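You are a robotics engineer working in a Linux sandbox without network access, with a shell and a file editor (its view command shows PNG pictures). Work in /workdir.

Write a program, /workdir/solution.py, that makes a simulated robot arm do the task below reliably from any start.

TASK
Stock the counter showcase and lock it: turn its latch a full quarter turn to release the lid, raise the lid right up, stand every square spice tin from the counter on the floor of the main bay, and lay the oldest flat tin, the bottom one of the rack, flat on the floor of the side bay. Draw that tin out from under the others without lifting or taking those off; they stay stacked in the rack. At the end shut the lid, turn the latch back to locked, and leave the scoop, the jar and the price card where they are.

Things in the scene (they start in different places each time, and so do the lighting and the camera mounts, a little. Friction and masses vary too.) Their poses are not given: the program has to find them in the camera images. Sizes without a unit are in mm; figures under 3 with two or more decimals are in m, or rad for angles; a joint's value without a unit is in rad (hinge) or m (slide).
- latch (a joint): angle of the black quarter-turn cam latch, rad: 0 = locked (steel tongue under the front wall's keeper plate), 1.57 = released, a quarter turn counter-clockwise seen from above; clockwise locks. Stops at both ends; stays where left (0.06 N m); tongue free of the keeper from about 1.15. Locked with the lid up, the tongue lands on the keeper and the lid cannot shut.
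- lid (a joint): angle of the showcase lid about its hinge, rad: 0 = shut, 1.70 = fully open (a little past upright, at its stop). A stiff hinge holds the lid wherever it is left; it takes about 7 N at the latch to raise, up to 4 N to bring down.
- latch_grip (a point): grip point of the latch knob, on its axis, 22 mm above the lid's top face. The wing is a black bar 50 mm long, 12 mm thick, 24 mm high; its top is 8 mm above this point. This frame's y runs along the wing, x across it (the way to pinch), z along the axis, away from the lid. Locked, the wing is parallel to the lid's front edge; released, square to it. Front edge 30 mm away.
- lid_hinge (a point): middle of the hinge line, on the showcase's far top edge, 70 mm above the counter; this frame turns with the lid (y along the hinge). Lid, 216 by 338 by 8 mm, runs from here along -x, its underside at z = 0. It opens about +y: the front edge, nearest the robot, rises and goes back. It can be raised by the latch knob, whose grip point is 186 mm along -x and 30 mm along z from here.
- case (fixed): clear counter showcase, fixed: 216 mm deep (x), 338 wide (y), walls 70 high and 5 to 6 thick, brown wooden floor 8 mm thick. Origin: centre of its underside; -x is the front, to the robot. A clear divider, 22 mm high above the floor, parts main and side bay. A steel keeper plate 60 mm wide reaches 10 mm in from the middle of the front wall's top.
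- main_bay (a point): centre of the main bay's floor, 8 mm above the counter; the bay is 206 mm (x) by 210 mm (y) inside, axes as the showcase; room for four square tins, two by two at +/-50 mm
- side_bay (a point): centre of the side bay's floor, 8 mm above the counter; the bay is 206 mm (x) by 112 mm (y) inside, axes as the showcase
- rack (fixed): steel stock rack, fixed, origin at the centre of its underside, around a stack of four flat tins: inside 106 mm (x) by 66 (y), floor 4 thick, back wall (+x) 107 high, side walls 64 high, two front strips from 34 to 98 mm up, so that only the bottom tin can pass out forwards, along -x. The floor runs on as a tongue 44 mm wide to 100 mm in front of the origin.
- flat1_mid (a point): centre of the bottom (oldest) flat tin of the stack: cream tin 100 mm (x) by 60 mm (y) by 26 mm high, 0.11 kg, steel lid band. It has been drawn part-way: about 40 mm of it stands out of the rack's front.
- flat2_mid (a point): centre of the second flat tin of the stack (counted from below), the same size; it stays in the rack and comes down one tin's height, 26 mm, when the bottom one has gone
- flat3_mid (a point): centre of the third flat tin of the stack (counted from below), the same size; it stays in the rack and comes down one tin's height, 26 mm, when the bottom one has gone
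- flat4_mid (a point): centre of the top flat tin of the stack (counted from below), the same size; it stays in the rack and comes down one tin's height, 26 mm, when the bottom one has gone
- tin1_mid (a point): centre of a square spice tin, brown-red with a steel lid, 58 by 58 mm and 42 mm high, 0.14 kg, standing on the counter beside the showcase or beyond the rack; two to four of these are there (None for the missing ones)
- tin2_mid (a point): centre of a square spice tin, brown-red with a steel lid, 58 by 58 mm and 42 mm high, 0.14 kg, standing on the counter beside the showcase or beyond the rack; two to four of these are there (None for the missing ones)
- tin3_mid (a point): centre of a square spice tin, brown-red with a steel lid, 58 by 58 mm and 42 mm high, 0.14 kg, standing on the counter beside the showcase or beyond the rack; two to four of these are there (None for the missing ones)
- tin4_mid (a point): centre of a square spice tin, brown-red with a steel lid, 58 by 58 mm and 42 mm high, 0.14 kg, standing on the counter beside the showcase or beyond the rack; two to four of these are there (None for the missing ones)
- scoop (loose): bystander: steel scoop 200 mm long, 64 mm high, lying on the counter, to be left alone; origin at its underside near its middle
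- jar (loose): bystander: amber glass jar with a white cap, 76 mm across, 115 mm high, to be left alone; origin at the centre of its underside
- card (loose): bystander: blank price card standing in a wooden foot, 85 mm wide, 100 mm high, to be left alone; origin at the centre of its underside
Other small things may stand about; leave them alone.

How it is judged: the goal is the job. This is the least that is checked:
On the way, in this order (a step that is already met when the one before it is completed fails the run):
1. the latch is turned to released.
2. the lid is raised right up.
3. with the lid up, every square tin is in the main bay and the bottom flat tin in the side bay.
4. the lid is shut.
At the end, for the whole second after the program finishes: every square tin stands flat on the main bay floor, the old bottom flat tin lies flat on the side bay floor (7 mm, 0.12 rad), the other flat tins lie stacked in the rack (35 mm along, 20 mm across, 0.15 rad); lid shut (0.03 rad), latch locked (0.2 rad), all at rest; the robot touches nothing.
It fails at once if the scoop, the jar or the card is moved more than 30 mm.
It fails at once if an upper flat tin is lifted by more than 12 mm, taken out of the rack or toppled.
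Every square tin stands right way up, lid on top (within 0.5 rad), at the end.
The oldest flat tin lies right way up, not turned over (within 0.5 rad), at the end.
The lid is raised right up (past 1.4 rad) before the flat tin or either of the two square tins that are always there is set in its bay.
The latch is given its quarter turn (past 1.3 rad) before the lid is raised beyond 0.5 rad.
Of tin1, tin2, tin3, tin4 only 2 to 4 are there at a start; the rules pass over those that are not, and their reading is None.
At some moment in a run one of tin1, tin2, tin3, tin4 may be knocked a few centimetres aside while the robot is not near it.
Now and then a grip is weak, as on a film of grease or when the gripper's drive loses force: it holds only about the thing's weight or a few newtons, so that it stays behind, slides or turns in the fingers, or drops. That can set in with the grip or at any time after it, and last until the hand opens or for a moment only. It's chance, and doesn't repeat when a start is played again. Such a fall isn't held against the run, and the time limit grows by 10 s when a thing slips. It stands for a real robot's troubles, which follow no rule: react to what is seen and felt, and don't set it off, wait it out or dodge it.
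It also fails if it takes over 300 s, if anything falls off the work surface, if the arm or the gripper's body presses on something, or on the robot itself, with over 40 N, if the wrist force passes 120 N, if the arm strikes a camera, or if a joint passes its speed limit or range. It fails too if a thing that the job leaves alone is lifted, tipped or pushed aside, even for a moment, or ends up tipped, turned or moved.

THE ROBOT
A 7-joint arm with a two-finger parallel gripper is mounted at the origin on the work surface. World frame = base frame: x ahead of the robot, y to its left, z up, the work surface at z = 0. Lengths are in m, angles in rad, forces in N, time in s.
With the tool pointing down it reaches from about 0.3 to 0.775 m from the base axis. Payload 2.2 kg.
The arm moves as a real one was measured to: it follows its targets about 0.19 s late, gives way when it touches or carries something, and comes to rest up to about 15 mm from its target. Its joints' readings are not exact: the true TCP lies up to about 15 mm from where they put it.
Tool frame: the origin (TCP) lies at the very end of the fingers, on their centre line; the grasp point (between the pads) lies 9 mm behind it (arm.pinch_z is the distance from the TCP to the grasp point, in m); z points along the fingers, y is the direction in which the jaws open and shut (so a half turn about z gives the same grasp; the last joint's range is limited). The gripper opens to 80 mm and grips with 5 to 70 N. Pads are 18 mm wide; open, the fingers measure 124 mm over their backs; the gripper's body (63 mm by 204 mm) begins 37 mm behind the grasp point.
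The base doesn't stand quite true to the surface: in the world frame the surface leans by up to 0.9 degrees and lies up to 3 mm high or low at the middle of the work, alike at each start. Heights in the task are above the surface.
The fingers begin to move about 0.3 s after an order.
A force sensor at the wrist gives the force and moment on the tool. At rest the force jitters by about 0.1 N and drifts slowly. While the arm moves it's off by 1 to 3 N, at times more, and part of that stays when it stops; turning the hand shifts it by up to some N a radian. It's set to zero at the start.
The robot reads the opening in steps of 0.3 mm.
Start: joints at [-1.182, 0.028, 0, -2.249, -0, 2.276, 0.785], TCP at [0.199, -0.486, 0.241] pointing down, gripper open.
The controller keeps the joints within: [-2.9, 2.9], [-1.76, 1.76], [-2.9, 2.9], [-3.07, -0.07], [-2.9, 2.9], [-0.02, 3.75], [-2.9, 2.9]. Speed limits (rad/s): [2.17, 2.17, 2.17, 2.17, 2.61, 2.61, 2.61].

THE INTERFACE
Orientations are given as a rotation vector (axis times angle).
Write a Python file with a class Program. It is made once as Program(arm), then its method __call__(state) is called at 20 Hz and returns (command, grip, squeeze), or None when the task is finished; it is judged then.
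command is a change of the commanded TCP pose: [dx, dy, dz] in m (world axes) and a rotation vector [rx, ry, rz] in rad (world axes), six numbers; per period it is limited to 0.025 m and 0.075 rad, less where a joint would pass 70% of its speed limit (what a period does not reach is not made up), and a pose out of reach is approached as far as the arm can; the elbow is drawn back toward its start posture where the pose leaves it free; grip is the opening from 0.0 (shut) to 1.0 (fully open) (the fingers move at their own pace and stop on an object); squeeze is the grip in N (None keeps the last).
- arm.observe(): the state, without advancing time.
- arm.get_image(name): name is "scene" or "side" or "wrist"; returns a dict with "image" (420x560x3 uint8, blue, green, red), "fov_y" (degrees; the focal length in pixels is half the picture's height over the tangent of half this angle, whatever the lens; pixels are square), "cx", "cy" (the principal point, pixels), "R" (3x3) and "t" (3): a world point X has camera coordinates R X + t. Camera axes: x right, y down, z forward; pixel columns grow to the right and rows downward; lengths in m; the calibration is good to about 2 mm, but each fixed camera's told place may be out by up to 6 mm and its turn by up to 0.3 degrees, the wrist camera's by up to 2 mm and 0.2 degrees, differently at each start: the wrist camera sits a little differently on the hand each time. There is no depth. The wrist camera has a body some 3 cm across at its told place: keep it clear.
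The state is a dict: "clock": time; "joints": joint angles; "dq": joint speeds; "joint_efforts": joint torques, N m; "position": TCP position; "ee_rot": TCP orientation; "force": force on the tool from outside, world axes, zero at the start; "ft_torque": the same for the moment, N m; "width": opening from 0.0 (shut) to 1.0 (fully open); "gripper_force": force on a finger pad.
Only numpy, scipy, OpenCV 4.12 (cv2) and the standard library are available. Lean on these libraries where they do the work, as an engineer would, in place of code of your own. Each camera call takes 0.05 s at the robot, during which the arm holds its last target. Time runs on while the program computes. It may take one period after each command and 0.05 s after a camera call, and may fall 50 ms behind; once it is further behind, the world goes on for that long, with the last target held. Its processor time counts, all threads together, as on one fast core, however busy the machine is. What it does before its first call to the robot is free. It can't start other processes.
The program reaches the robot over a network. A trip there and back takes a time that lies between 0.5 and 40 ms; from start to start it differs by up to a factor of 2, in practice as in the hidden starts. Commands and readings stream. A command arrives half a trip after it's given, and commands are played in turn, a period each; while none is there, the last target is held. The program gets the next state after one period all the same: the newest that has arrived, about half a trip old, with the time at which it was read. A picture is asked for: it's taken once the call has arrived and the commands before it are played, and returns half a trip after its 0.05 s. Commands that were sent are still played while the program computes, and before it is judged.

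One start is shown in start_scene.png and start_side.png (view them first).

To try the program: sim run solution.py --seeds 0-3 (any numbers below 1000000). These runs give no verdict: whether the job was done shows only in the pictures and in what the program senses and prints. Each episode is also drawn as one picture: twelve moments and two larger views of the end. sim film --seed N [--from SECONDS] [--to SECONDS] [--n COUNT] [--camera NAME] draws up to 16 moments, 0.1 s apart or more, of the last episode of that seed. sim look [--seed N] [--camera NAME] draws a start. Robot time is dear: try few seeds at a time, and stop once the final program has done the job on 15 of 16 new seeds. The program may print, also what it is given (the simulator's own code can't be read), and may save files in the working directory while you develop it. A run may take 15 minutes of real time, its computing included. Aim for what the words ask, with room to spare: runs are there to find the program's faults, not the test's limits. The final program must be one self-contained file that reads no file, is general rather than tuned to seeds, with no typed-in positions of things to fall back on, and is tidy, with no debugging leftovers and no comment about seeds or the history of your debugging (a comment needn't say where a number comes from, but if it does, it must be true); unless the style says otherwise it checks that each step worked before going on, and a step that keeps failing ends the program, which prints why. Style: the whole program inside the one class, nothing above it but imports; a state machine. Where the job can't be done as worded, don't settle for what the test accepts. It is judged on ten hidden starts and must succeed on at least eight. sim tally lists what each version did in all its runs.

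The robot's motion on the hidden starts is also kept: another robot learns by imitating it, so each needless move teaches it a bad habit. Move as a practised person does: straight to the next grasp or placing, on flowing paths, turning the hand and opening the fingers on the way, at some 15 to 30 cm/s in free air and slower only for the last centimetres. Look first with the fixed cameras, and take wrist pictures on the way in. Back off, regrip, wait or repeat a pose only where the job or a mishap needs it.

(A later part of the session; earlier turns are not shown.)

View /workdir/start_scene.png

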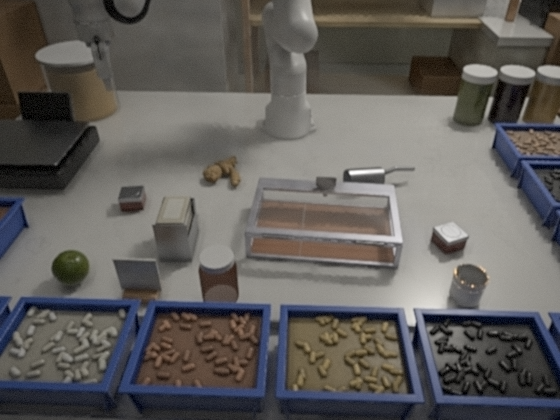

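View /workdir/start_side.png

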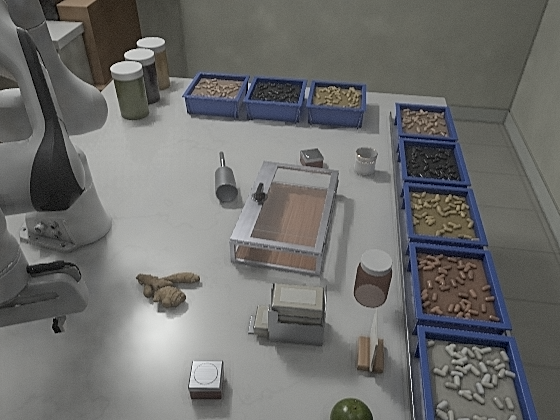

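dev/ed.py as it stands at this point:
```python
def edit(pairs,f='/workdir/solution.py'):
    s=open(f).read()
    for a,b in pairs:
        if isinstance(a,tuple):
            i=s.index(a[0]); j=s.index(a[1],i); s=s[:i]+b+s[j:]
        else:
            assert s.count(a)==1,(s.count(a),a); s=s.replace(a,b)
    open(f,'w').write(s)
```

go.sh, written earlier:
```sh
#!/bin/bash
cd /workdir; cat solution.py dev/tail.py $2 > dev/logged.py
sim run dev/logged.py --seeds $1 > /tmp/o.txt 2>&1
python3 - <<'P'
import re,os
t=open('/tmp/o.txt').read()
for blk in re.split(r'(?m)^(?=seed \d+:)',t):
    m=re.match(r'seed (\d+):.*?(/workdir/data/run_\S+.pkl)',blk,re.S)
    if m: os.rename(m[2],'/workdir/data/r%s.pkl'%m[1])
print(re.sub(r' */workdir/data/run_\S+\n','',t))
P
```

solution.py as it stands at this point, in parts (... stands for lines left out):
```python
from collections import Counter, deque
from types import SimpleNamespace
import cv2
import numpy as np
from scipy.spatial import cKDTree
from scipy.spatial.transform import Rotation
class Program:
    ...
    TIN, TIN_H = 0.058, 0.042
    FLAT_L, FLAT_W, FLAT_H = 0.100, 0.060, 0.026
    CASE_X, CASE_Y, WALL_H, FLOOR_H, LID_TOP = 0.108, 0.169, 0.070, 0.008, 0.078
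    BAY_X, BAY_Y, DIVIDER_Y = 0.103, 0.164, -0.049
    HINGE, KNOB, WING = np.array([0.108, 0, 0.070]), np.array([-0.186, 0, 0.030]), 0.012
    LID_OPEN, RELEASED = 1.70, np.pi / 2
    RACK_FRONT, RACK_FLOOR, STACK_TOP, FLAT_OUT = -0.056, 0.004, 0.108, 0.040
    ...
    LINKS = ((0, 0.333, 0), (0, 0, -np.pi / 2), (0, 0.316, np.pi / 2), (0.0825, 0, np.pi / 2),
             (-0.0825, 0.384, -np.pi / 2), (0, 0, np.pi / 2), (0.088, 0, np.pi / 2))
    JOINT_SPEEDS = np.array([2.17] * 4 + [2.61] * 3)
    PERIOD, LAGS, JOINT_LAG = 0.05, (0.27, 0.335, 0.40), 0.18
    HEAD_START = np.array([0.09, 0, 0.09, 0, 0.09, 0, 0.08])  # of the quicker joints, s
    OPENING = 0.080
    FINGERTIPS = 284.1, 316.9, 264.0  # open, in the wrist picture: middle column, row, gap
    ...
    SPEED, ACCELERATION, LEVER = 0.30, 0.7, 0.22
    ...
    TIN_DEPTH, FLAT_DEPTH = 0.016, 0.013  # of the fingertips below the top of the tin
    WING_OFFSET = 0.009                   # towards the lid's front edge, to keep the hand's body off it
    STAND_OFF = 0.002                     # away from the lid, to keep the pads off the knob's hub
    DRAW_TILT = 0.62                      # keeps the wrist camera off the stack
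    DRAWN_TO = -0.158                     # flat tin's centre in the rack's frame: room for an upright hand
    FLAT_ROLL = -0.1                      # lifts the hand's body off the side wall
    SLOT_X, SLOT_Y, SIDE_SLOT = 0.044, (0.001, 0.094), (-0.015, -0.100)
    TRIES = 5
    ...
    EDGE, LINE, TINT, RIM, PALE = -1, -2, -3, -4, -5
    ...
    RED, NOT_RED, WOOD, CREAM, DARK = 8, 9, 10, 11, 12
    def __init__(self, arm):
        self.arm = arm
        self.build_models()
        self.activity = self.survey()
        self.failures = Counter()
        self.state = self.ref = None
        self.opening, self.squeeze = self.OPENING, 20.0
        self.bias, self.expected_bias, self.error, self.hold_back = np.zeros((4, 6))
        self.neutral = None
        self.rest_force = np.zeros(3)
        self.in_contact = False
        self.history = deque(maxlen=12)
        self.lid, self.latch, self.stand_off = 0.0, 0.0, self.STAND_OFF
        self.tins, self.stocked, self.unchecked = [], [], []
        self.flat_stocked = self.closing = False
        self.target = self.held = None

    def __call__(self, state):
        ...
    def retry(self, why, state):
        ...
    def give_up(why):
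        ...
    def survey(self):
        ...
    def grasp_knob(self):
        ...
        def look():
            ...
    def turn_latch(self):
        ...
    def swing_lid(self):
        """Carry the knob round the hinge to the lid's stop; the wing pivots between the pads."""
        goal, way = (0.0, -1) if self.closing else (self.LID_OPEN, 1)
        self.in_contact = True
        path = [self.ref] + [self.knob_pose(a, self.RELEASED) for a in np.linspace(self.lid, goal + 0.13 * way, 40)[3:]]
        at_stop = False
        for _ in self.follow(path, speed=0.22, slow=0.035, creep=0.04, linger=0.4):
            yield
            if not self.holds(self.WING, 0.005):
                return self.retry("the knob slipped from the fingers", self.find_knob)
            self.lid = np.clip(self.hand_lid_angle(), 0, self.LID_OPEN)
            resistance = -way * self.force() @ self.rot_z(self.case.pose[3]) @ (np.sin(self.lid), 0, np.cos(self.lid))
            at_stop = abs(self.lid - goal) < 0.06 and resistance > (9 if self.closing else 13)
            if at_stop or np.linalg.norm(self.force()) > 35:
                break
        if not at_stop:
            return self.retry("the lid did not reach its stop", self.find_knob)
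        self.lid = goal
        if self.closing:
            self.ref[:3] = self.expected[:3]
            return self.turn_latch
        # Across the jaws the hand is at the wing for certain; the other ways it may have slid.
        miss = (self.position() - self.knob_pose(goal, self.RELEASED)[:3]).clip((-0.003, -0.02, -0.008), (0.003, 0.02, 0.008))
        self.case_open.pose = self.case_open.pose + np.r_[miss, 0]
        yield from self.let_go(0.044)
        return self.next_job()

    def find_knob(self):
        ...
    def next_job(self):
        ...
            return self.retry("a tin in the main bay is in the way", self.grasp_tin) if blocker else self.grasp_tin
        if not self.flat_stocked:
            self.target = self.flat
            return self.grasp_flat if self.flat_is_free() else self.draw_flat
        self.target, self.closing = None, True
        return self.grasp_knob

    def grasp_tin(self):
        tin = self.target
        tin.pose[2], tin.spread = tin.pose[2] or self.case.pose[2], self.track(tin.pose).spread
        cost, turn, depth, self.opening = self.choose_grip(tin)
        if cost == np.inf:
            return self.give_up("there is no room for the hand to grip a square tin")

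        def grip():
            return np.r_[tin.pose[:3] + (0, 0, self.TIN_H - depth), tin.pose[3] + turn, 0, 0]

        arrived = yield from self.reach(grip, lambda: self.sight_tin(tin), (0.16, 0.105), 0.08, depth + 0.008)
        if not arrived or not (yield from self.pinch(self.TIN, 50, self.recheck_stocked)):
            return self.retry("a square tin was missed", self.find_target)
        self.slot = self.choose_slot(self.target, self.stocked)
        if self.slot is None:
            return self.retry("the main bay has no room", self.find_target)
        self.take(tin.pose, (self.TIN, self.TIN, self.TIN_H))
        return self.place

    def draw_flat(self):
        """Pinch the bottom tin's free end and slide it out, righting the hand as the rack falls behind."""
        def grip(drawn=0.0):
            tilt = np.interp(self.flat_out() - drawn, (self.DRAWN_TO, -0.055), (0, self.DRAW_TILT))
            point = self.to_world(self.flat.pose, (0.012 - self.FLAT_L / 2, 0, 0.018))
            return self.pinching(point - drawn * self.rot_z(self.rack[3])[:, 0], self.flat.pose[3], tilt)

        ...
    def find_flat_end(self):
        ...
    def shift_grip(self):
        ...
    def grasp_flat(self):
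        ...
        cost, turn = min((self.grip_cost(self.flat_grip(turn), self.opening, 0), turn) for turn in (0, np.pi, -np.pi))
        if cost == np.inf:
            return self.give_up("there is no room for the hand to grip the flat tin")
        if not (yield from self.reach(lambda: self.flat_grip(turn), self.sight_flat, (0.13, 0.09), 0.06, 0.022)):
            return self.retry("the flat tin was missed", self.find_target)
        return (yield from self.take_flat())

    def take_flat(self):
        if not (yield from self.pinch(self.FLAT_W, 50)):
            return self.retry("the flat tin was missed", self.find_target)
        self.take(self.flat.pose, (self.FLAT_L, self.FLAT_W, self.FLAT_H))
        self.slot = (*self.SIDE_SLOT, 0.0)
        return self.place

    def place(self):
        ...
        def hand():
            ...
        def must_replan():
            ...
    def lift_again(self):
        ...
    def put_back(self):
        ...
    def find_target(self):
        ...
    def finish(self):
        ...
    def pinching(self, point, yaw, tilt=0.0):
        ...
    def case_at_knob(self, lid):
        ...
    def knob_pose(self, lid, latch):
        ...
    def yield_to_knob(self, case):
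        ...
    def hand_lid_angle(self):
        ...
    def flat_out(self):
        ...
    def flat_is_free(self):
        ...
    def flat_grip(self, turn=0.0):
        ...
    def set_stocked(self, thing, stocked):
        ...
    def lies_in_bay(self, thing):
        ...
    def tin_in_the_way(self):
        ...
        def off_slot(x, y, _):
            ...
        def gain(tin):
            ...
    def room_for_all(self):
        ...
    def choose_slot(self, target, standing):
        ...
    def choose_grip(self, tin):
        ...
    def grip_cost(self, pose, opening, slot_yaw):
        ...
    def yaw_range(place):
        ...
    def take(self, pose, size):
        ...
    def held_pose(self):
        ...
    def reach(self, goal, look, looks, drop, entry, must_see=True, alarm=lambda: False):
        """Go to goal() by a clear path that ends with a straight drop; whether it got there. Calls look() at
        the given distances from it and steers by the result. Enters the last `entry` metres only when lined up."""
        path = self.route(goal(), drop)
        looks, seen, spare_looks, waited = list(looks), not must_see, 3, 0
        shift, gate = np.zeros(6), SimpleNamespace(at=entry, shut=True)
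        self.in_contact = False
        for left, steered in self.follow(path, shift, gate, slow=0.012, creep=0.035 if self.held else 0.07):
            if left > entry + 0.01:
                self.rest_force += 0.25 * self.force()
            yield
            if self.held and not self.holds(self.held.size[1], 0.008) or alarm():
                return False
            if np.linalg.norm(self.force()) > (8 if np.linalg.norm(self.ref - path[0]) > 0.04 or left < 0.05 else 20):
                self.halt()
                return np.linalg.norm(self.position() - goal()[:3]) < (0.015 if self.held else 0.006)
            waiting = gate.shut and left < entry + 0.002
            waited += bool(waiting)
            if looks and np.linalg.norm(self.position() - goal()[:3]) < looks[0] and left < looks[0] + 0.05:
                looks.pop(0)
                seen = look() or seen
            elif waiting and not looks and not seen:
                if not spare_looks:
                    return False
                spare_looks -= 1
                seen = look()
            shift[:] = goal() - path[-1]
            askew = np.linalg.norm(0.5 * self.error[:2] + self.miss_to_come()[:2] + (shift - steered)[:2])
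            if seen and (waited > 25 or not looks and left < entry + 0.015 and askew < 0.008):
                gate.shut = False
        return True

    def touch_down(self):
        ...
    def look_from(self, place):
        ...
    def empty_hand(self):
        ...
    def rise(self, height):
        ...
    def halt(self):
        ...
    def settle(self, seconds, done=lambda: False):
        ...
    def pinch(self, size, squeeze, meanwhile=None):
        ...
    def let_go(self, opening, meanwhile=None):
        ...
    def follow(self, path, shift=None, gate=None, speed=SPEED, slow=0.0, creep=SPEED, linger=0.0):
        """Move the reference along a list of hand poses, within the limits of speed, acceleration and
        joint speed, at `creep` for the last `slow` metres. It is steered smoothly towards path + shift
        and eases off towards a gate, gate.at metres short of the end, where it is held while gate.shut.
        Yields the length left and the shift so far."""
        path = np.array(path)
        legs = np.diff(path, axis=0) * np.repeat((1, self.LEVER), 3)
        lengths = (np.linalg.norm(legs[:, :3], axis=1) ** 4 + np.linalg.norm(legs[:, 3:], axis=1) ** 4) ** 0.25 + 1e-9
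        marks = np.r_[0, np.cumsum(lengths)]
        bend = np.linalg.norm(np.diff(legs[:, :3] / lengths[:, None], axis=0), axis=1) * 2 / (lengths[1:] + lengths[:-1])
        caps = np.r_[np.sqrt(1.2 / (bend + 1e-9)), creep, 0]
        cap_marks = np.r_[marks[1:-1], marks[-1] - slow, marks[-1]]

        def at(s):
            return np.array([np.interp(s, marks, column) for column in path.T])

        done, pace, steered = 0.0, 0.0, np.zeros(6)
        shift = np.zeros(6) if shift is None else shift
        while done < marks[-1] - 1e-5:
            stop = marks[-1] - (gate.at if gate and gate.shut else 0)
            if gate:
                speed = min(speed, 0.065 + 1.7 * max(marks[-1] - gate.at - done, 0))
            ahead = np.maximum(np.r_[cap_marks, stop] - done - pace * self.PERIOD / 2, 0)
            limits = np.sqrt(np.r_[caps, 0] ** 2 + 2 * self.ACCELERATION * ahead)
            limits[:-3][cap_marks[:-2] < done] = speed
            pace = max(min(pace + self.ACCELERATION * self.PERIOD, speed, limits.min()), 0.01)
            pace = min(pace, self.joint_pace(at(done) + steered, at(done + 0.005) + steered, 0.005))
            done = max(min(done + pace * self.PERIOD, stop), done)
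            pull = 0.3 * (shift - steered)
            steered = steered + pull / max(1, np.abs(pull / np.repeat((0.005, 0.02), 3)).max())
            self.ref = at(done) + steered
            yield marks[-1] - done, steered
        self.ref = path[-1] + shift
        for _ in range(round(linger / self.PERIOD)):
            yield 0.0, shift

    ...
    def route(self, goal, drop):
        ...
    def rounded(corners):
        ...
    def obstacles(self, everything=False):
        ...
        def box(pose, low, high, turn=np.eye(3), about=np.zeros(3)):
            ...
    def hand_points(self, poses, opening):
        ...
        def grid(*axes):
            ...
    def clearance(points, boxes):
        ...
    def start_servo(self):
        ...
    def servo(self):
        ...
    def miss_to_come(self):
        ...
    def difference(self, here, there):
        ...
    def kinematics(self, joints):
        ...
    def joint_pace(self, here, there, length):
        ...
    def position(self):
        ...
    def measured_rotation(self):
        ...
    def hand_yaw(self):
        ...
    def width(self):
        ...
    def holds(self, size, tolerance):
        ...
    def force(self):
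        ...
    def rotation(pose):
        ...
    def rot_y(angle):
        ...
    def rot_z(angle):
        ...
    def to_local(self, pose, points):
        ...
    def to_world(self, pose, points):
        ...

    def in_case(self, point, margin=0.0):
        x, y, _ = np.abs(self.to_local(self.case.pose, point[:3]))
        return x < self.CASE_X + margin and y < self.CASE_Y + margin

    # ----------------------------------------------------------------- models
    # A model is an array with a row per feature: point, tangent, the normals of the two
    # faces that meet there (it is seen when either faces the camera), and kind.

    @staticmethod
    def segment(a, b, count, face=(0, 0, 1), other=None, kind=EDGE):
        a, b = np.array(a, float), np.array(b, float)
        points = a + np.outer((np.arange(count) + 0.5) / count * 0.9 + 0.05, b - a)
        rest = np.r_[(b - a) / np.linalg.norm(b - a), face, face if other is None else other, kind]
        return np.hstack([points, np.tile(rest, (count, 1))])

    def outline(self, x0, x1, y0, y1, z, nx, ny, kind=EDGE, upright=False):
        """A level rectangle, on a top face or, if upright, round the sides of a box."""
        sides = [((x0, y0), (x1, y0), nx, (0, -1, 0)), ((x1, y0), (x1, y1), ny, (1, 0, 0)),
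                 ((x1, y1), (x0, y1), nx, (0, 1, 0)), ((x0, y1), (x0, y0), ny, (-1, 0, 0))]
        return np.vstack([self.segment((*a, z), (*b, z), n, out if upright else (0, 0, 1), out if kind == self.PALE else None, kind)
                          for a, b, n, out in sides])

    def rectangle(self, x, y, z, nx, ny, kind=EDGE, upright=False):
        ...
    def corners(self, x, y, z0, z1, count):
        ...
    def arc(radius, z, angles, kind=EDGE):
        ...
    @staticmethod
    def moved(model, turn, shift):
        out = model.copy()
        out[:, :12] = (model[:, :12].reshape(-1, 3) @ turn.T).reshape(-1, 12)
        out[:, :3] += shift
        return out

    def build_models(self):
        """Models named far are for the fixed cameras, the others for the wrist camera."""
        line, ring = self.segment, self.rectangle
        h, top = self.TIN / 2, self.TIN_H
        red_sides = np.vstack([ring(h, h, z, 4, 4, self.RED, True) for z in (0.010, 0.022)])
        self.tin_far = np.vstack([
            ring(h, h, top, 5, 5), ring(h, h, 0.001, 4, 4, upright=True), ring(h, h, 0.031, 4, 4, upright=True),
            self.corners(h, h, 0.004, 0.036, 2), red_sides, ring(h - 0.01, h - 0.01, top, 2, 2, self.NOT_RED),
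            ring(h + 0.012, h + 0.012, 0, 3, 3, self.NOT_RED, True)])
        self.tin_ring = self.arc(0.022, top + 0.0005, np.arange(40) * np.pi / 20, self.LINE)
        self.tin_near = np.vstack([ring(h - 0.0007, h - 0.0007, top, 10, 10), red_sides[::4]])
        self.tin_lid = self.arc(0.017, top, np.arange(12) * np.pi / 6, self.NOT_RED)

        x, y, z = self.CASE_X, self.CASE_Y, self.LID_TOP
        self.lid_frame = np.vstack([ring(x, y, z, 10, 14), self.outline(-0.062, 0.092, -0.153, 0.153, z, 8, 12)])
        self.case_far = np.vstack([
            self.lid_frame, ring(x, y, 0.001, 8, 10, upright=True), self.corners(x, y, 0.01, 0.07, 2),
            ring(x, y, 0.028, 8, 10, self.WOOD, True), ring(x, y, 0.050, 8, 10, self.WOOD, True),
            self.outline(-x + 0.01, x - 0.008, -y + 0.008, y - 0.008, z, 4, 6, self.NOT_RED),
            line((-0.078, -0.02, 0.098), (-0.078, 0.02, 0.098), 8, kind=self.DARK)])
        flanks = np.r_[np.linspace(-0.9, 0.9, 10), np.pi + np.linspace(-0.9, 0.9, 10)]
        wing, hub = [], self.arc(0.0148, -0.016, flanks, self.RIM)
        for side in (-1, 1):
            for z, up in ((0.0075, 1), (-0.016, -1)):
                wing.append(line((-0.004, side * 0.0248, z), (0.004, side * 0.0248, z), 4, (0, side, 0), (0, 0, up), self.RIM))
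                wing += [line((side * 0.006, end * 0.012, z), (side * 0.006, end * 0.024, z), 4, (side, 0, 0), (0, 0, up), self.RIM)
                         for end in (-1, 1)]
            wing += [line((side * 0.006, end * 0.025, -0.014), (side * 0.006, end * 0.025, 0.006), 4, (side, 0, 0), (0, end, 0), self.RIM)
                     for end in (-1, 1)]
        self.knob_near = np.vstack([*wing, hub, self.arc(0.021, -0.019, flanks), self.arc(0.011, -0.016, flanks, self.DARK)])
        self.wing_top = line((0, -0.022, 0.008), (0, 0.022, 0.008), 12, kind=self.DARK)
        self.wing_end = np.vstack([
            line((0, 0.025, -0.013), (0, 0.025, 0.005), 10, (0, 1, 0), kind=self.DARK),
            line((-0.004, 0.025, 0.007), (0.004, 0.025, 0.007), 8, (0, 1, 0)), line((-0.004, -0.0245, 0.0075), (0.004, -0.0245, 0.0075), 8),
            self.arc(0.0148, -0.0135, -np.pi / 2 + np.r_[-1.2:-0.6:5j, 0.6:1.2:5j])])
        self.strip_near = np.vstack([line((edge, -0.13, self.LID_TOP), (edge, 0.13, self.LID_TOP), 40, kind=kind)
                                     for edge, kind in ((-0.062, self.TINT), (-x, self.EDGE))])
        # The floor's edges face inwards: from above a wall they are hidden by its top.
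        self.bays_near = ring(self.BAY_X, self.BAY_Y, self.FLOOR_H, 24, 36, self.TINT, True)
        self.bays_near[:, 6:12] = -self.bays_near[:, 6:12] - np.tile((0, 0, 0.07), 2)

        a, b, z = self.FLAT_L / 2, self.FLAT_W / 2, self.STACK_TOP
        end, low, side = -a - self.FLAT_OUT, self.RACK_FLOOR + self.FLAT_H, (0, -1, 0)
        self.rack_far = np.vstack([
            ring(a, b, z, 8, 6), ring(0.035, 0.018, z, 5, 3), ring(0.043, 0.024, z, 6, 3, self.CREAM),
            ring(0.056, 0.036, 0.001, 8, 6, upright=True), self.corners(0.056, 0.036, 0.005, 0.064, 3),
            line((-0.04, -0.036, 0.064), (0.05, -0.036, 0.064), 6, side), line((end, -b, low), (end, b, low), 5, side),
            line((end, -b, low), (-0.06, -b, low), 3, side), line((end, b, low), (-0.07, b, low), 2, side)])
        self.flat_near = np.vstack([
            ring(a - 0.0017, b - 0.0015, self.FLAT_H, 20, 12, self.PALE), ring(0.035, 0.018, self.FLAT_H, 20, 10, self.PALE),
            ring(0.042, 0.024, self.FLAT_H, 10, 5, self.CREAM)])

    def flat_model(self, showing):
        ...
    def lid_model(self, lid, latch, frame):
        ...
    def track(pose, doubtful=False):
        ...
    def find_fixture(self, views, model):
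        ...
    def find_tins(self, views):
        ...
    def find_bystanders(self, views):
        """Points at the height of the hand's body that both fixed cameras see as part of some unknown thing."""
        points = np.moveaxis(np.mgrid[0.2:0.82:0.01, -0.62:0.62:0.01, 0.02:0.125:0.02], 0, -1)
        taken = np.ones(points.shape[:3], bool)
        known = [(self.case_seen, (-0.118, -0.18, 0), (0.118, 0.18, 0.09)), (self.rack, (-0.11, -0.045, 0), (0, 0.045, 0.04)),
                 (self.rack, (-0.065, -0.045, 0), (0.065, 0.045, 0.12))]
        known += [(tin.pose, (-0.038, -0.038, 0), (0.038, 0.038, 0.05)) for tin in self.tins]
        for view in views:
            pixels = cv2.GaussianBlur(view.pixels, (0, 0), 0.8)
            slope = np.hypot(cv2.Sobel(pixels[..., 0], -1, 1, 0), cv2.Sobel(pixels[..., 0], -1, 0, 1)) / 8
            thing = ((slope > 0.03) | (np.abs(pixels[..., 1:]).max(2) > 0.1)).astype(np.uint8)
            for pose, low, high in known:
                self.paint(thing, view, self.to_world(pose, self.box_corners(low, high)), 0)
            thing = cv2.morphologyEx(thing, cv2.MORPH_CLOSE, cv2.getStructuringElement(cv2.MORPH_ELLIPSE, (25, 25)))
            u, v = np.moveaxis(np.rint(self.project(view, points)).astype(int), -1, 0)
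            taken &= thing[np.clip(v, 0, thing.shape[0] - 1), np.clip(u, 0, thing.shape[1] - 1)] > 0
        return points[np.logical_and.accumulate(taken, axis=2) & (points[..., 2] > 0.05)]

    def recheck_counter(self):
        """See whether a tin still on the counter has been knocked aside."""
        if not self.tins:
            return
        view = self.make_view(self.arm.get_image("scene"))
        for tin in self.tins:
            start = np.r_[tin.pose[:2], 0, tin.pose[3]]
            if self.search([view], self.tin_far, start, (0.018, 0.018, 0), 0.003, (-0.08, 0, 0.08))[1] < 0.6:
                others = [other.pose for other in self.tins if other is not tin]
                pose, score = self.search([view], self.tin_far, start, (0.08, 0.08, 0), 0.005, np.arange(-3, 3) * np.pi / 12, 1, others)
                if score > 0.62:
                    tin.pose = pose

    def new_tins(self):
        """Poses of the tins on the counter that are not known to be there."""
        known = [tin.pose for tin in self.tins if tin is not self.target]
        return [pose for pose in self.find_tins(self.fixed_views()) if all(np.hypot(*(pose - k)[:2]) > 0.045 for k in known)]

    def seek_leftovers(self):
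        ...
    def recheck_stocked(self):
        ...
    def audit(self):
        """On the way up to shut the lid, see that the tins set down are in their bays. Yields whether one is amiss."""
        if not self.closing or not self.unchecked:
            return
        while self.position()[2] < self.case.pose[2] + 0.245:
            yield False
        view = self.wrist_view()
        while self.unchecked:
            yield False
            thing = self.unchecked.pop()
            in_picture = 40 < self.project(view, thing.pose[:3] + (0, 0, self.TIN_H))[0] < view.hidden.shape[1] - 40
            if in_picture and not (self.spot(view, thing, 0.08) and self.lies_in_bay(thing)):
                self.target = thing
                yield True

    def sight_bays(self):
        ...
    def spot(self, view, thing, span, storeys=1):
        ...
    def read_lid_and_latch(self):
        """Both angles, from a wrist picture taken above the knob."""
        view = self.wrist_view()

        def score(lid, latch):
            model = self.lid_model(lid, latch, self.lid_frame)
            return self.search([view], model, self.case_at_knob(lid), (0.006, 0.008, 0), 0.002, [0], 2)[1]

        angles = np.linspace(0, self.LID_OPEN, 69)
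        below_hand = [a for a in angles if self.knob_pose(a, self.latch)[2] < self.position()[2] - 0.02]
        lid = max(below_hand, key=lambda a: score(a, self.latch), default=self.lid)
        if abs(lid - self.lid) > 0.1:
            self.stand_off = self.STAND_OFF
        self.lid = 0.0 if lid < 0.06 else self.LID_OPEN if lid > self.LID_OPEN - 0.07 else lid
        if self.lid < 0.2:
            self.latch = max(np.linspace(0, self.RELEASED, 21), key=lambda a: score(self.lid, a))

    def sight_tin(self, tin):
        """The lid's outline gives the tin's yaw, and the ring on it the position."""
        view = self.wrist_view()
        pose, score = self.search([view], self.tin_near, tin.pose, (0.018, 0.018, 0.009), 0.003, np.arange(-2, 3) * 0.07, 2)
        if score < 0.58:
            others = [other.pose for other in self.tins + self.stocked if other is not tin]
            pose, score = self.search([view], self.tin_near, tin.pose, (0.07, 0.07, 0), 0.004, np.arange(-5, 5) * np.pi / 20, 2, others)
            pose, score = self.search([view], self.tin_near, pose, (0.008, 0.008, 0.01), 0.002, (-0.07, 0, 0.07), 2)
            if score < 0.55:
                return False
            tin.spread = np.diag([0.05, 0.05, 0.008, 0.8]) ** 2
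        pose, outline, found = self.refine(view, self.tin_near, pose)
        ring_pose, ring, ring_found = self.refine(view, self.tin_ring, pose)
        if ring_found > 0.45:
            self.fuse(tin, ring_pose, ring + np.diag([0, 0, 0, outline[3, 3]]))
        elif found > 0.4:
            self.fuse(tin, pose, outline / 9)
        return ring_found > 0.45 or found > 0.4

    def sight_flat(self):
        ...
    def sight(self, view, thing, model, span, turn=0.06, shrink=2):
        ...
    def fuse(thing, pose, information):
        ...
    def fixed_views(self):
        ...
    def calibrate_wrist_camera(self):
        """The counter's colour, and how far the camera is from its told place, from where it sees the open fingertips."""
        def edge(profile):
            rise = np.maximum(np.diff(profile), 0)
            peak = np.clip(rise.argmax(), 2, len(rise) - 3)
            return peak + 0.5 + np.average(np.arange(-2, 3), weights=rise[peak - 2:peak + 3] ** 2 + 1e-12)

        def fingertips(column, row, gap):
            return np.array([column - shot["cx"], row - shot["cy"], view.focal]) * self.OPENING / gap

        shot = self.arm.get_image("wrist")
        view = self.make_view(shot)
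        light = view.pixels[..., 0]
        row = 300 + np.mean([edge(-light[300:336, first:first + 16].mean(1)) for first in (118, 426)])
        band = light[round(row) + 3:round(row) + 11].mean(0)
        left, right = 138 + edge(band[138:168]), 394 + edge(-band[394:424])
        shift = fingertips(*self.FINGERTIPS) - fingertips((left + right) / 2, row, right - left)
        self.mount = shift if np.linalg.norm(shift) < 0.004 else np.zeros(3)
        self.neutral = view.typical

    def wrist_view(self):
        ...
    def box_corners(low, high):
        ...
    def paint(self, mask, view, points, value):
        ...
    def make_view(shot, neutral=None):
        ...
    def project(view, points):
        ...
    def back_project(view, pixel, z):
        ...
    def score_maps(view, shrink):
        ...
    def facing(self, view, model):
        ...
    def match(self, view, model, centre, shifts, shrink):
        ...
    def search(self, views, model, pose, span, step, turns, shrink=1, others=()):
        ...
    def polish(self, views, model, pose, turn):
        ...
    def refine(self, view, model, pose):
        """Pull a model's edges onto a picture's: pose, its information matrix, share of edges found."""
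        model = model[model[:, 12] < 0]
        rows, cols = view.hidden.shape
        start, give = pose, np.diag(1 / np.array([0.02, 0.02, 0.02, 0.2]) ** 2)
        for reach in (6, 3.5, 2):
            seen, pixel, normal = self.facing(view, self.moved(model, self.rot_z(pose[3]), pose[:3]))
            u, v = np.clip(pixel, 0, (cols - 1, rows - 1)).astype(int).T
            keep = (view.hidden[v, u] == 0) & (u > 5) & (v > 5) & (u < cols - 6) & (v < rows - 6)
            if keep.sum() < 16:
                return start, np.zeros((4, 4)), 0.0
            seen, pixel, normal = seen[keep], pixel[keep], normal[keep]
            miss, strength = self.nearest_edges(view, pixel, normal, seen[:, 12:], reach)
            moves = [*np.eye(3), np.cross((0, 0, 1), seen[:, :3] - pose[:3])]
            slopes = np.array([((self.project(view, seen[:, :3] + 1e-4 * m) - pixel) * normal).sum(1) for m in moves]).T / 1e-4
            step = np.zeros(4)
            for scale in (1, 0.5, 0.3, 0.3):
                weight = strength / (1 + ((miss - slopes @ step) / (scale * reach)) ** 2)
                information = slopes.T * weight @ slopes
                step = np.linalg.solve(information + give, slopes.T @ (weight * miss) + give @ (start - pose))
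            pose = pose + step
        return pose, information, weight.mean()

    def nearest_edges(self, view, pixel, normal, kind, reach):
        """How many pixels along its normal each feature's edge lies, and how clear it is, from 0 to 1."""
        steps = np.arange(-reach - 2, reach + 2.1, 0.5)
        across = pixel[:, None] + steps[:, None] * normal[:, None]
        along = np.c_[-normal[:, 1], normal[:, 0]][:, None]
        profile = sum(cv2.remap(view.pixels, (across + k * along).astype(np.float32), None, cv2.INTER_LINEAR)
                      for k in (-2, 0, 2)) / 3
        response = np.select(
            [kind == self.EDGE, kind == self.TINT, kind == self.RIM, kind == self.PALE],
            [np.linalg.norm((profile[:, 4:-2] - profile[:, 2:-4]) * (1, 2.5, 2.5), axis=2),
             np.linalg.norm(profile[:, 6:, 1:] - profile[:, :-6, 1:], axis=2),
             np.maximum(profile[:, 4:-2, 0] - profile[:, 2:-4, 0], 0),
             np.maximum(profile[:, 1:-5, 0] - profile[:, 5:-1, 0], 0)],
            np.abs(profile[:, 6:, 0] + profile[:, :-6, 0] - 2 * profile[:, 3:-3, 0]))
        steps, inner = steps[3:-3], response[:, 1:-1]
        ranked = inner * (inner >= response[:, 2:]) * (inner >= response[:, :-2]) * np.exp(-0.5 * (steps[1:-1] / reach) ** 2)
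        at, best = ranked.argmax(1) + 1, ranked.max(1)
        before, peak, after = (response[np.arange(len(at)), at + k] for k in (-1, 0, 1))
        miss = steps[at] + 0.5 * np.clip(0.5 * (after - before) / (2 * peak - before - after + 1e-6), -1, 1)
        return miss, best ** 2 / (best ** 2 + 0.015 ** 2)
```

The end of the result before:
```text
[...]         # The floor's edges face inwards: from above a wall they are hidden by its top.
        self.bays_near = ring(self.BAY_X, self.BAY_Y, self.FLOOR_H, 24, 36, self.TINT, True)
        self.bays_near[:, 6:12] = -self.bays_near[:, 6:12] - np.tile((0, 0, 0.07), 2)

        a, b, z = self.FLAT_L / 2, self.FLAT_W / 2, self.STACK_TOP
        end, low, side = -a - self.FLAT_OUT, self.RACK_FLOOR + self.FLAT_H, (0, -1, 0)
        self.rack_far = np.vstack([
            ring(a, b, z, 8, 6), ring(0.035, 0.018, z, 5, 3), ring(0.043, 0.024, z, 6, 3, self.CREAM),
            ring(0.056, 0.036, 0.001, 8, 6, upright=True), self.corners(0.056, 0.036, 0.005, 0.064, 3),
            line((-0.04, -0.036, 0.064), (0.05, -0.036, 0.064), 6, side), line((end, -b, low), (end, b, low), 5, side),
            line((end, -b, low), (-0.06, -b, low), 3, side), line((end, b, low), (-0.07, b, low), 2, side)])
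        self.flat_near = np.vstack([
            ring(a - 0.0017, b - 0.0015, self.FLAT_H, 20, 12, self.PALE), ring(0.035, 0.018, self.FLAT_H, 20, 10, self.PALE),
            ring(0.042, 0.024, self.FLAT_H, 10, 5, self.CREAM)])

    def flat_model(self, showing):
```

```bash
cd /workdir/dev; cat > e18.py <<'E'
from ed import edit
edit([
(("    def grasp_tin(self):","        if not arrived or not (yield from self.pinch(self.TIN, 50"),'''    def grasp_tin(self):
        """Pinch a square tin from above."""
        tin = self.target
        tin.pose[2], tin.spread = tin.pose[2] or self.case.pose[2], self.track(tin.pose).spread
        planned = tin.pose.copy()
        cost, turn, depth, self.opening = self.choose_grip(tin)
        if cost == np.inf:
            return self.give_up("there is no room for the hand to grip a square tin")

        def grip():
            return np.r_[tin.pose[:3] + (0, 0, self.TIN_H - depth), tin.pose[3] + turn, 0, 0]

        def must_replan():
            moved = np.abs((tin.pose - planned) * (1, 1, 0, 0.1)).max() > 0.02
            return moved and self.grip_cost(grip(), self.opening, self.slot[2]) > cost + 3

        arrived = yield from self.reach(grip, lambda: self.sight_tin(tin), (0.16, 0.105), 0.08, depth + 0.008,
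                                        alarm=must_replan)
        if not arrived and must_replan():
            return self.retry("a square tin has been knocked close to something", self.grasp_tin)
'''),
("""        miss = (self.position() - self.knob_pose(goal, self.RELEASED)[:3]).clip((-0.003, -0.02, -0.008), (0.003, 0.02, 0.008))
        self.case_open.pose = self.case_open.pose + np.r_[miss, 0]
        yield from self.let_go(0.044)
""","""        miss, most = self.position() - self.knob_pose(goal, self.RELEASED)[:3], np.array([0.003, 0.02, 0.008])
        self.case_open.pose = self.case_open.pose + np.r_[miss.clip(-most, most), 0]
        yield from self.let_go(0.044, self.recheck_counter)
"""),
("""        bend = np.linalg.norm(np.diff(legs[:, :3] / lengths[:, None], axis=0), axis=1) * 2 / (lengths[1:] + lengths[:-1])
""","""        headings = legs[:, :3] / lengths[:, None]
        bend = np.linalg.norm(np.diff(headings, axis=0), axis=1) * 2 / (lengths[1:] + lengths[:-1])
"""),
("""        return np.vstack([self.segment((*a, z), (*b, z), n, out if upright else (0, 0, 1), out if kind == self.PALE else None, kind)
                          for a, b, n, out in sides])
""","""        return np.vstack([self.segment((*a, z), (*b, z), n, face=out if upright else (0, 0, 1),
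                                       other=out if kind == self.PALE else None, kind=kind) for a, b, n, out in sides])
"""),
("""        self.build_models()
""","""        self.model_square_tin()
        self.model_showcase()
        self.model_knob()
        self.model_rack()
"""),
("""    def build_models(self):
        \"\"\"Models named far are for the fixed cameras, the others for the wrist camera.\"\"\"
        line, ring = self.segment, self.rectangle
        h, top = self.TIN / 2, self.TIN_H
""","""    def model_square_tin(self):
        ring, h, top = self.rectangle, self.TIN / 2, self.TIN_H
"""),
("""    # faces that meet there (it is seen when either faces the camera), and kind.
""","""    # faces that meet there (it is seen when either faces the camera), and kind.
    # Models named far are for the fixed cameras, the others for the wrist camera.
"""),
("""        x, y, z = self.CASE_X, self.CASE_Y, self.LID_TOP
        self.lid_frame""","""    def model_showcase(self):
        line, ring = self.segment, self.rectangle
        x, y, z = self.CASE_X, self.CASE_Y, self.LID_TOP
        self.lid_frame"""),
(("        flanks = np.r_[","        self.strip_near ="),""),
("""        a, b, z = self.FLAT_L / 2, self.FLAT_W / 2, self.STACK_TOP
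""","""    def model_knob(self):
        line, arc = self.segment, self.arc
        flanks = np.r_[np.linspace(-0.9, 0.9, 10), np.pi + np.linspace(-0.9, 0.9, 10)]
        parts = [arc(0.0148, -0.016, flanks, self.RIM), arc(0.021, -0.019, flanks), arc(0.011, -0.016, flanks, self.DARK)]
        for end in (-1, 1):
            y = end * 0.025
            for z, up in ((0.0075, 1), (-0.016, -1)):
                parts.append(line((-0.004, y, z), (0.004, y, z), 4, (0, end, 0), (0, 0, up), self.RIM))
                parts += [line((side * 0.006, y / 2, z), (side * 0.006, y * 0.96, z), 4, (side, 0, 0), (0, 0, up), self.RIM)
                          for side in (-1, 1)]
            parts += [line((side * 0.006, y, -0.014), (side * 0.006, y, 0.006), 4, (side, 0, 0), (0, end, 0), self.RIM)
                      for side in (-1, 1)]
        self.knob_near = np.vstack(parts)
        # The glossy top looks dark only from above; on a raised lid it is the wing's end that does.
        self.wing_top = line((0, -0.022, 0.008), (0, 0.022, 0.008), 12, kind=self.DARK)
        self.wing_end = np.vstack([line((0, 0.025, -0.013), (0, 0.025, 0.005), 10, (0, 1, 0), kind=self.DARK),
                                   line((-0.004, 0.025, 0.007), (0.004, 0.025, 0.007), 8, (0, 1, 0)),
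                                   line((-0.004, -0.0245, 0.0075), (0.004, -0.0245, 0.0075), 8),
                                   arc(0.0148, -0.0135, -np.pi / 2 + np.r_[-1.2:-0.6:5j, 0.6:1.2:5j])])

    def model_rack(self):
        line, ring = self.segment, self.rectangle
        a, b, z = self.FLAT_L / 2, self.FLAT_W / 2, self.STACK_TOP
"""),
("""            ring(a - 0.0017, b - 0.0015, self.FLAT_H, 20, 12, self.PALE), ring(0.035, 0.018, self.FLAT_H, 20, 10, self.PALE),
            ring(0.042""","""            ring(a - 0.0017, b - 0.0015, self.FLAT_H, 20, 12, self.PALE),
            ring(0.035, 0.018, self.FLAT_H, 20, 10, self.PALE), ring(0.042"""),
("""(0.118, 0.18, 0.09)), (self.rack, (-0.11, -0.045, 0), (0, 0.045, 0.04)),
""","""(0.118, 0.18, 0.09)),
                 (self.rack, (-0.11, -0.045, 0), (0, 0.045, 0.04)),
"""),
("""                pose, score = self.search([view], self.tin_far, start, (0.08, 0.08, 0), 0.005, np.arange(-3, 3) * np.pi / 12, 1, others)
""","""                turns = np.arange(-3, 3) * np.pi / 12
                pose, score = self.search([view], self.tin_far, start, (0.08, 0.08, 0), 0.005, turns, others=others)
"""),
("""        return [pose for pose in self.find_tins(self.fixed_views()) if all(np.hypot(*(pose - k)[:2]) > 0.045 for k in known)]
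""","""        found = self.find_tins(self.fixed_views())
        return [pose for pose in found if all(np.hypot(*(pose - other)[:2]) > 0.045 for other in known)]
"""),
("""        view = self.wrist_view()
        pose, score = self.search([view], self.tin_near, tin.pose, (0.018, 0.018, 0.009), 0.003, np.arange(-2, 3) * 0.07, 2)
""","""        view, turns = self.wrist_view(), np.arange(-2, 3) * 0.07
        pose, score = self.search([view], self.tin_near, tin.pose, (0.018, 0.018, 0.009), 0.003, turns, 2)
"""),
("""            pose, score = self.search([view], self.tin_near, tin.pose, (0.07, 0.07, 0), 0.004, np.arange(-5, 5) * np.pi / 20, 2, others)
""","""            turns = np.arange(-5, 5) * np.pi / 20
            pose, _ = self.search([view], self.tin_near, tin.pose, (0.08, 0.08, 0), 0.004, turns, 2, others)
"""),
("""The counter's colour, and how far the camera is from its told place, from where it sees the open fingertips.""","""The counter's colour, and the camera's offset from its told place, by where it sees the fingertips."""),
("""            slopes = np.array([((self.project(view, seen[:, :3] + 1e-4 * m) - pixel) * normal).sum(1) for m in moves]).T / 1e-4
""","""            nudged = np.array([self.project(view, seen[:, :3] + 1e-4 * move) for move in moves])
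            slopes = ((nudged - pixel) * normal).sum(2).T / 1e-4
"""),
("""        ranked = inner * (inner >= response[:, 2:]) * (inner >= response[:, :-2]) * np.exp(-0.5 * (steps[1:-1] / reach) ** 2)
""","""        peaks = inner * (inner >= response[:, 2:]) * (inner >= response[:, :-2])
        ranked = peaks * np.exp(-0.5 * (steps[1:-1] / reach) ** 2)
"""),
("""            if np.linalg.norm(self.force()) > (8 if np.linalg.norm(self.ref - path[0]) > 0.04 or left < 0.05 else 20):
""","""            leaving = np.linalg.norm(self.ref - path[0]) < 0.04 and left > 0.05
            if np.linalg.norm(self.force()) > (20 if leaving else 8):
"""),
("""        self.target = self.held = None
""","""        self.target = self.slot = self.held = None
"""),
("""    def take_flat(self):
""","""    def take_flat(self):
        \"\"\"Pinch the flat tin that is between the fingers; the state to go on with.\"\"\"
"""),
])
E
python3 e18.py; awk 'length>122{print NR": "length}' ../solution.py; ./go.sh 19-22 | grep -v drawn
```

```text
961: 124
seed 19: ran (58.29 s, 0.25 s of it while the program computed)
  peaks (forces smoothed over 0.04 s; joint_speed as a share of its limit): {'wrist_N': 16.06, 'joint_speed': 0.63}
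  printed:
       spot 24.0 tin 0.07 True [-26. -20.   4.   0.] q0.90 0.35 cpu0.02
       spot 49.1 tin 0.08 True [  6. -16.   5.   0.] q0.60 0.38 cpu0.01
       spot 49.2 tin 0.08 True [  4. -14.  -2.   0.] q0.38 0.37 cpu0.02
       spot 49.2 tin 0.08 True [  4. -16.   5.   0.] q0.37 0.36 cpu0.02
    The showcase is stocked and locked.
    survey@0.0 grasp_knob@0.0 turn_latch@5.0 swing_lid@6.9 grasp_tin@9.7 place@13.9 grasp_tin@18.4 place@21.9 grasp_tin@26.1 place@30.6 draw_flat@35.9 shift_grip@42.2 place@43.4 grasp_knob@47.7 swing_lid@51.2 turn_latch@53.4 finish@55.3 end@56.7
       weak: 43.4
seed 20: ran (60.96 s, 0.22 s of it while the program computed)
  peaks (forces smoothed over 0.04 s; joint_speed as a share of its limit): {'wrist_N': 18.69, 'joint_speed': 0.58}
  printed:
       spot 35.3 tin 0.07 True [ 8. 15.  0. -0.] q0.81 0.76 cpu0.02
       spot 51.7 tin 0.08 True [  8. -14.   5.   0.] q0.60 0.32 cpu0.02
    The showcase is stocked and locked.
    survey@0.0 grasp_knob@0.0 turn_latch@4.9 swing_lid@6.7 grasp_tin@9.7 place@13.6 grasp_tin@18.9 place@23.4 grasp_tin@28.4 place@32.6 draw_flat@38.0 shift_grip@44.5 place@45.8 grasp_knob@50.3 swing_lid@53.8 turn_latch@56.1 finish@58.0 end@59.4
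       weak: 4.9 45.8
seed 21: ran (47.71 s, 0.23 s of it while the program computed)
  peaks (forces smoothed over 0.04 s; joint_speed as a share of its limit): {'wrist_N': 18.07, 'joint_speed': 0.52}
  printed:
    The showcase is stocked and locked.
    survey@0.0 grasp_knob@0.0 turn_latch@4.9 swing_lid@6.8 grasp_tin@9.6 place@13.6 grasp_tin@17.1 place@21.5 draw_flat@26.1 shift_grip@31.9 place@33.1 grasp_knob@37.0 swing_lid@40.6 turn_latch@42.8 finish@44.7 end@46.1
       weak: 4.9 33.1
seed 22: ran (59.2 s, 0.22 s of it while the program computed)
  peaks (forces smoothed over 0.04 s; joint_speed as a share of its limit): {'wrist_N': 19.76, 'joint_speed': 0.6}
  printed:
       spot 34.1 tin 0.07 True [ 4. 14. -1.  0.] q0.80 0.67 cpu0.02
       spot 50.0 tin 0.08 True [  8. -14.   1.   0.] q0.66 0.34 cpu0.02
       spot 50.0 tin 0.08 True [12. -8.  4.  0.] q0.34 0.42 cpu0.02
       spot 50.1 tin 0.08 True [  2. -14.   7.   0.] q0.42 0.58 cpu0.02
    The showcase is stocked and locked.
    survey@0.0 grasp_knob@0.0 turn_latch@4.9 swing_lid@6.7 grasp_tin@9.6 place@13.8 grasp_tin@17.8 place@22.3 grasp_tin@27.4 place@31.4 draw_flat@36.5 shift_grip@43.0 place@44.3 grasp_knob@48.6 swing_lid@52.1 turn_latch@54.3 finish@56.2 end@57.6
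       weak: 4.9 44.2
4 run
```

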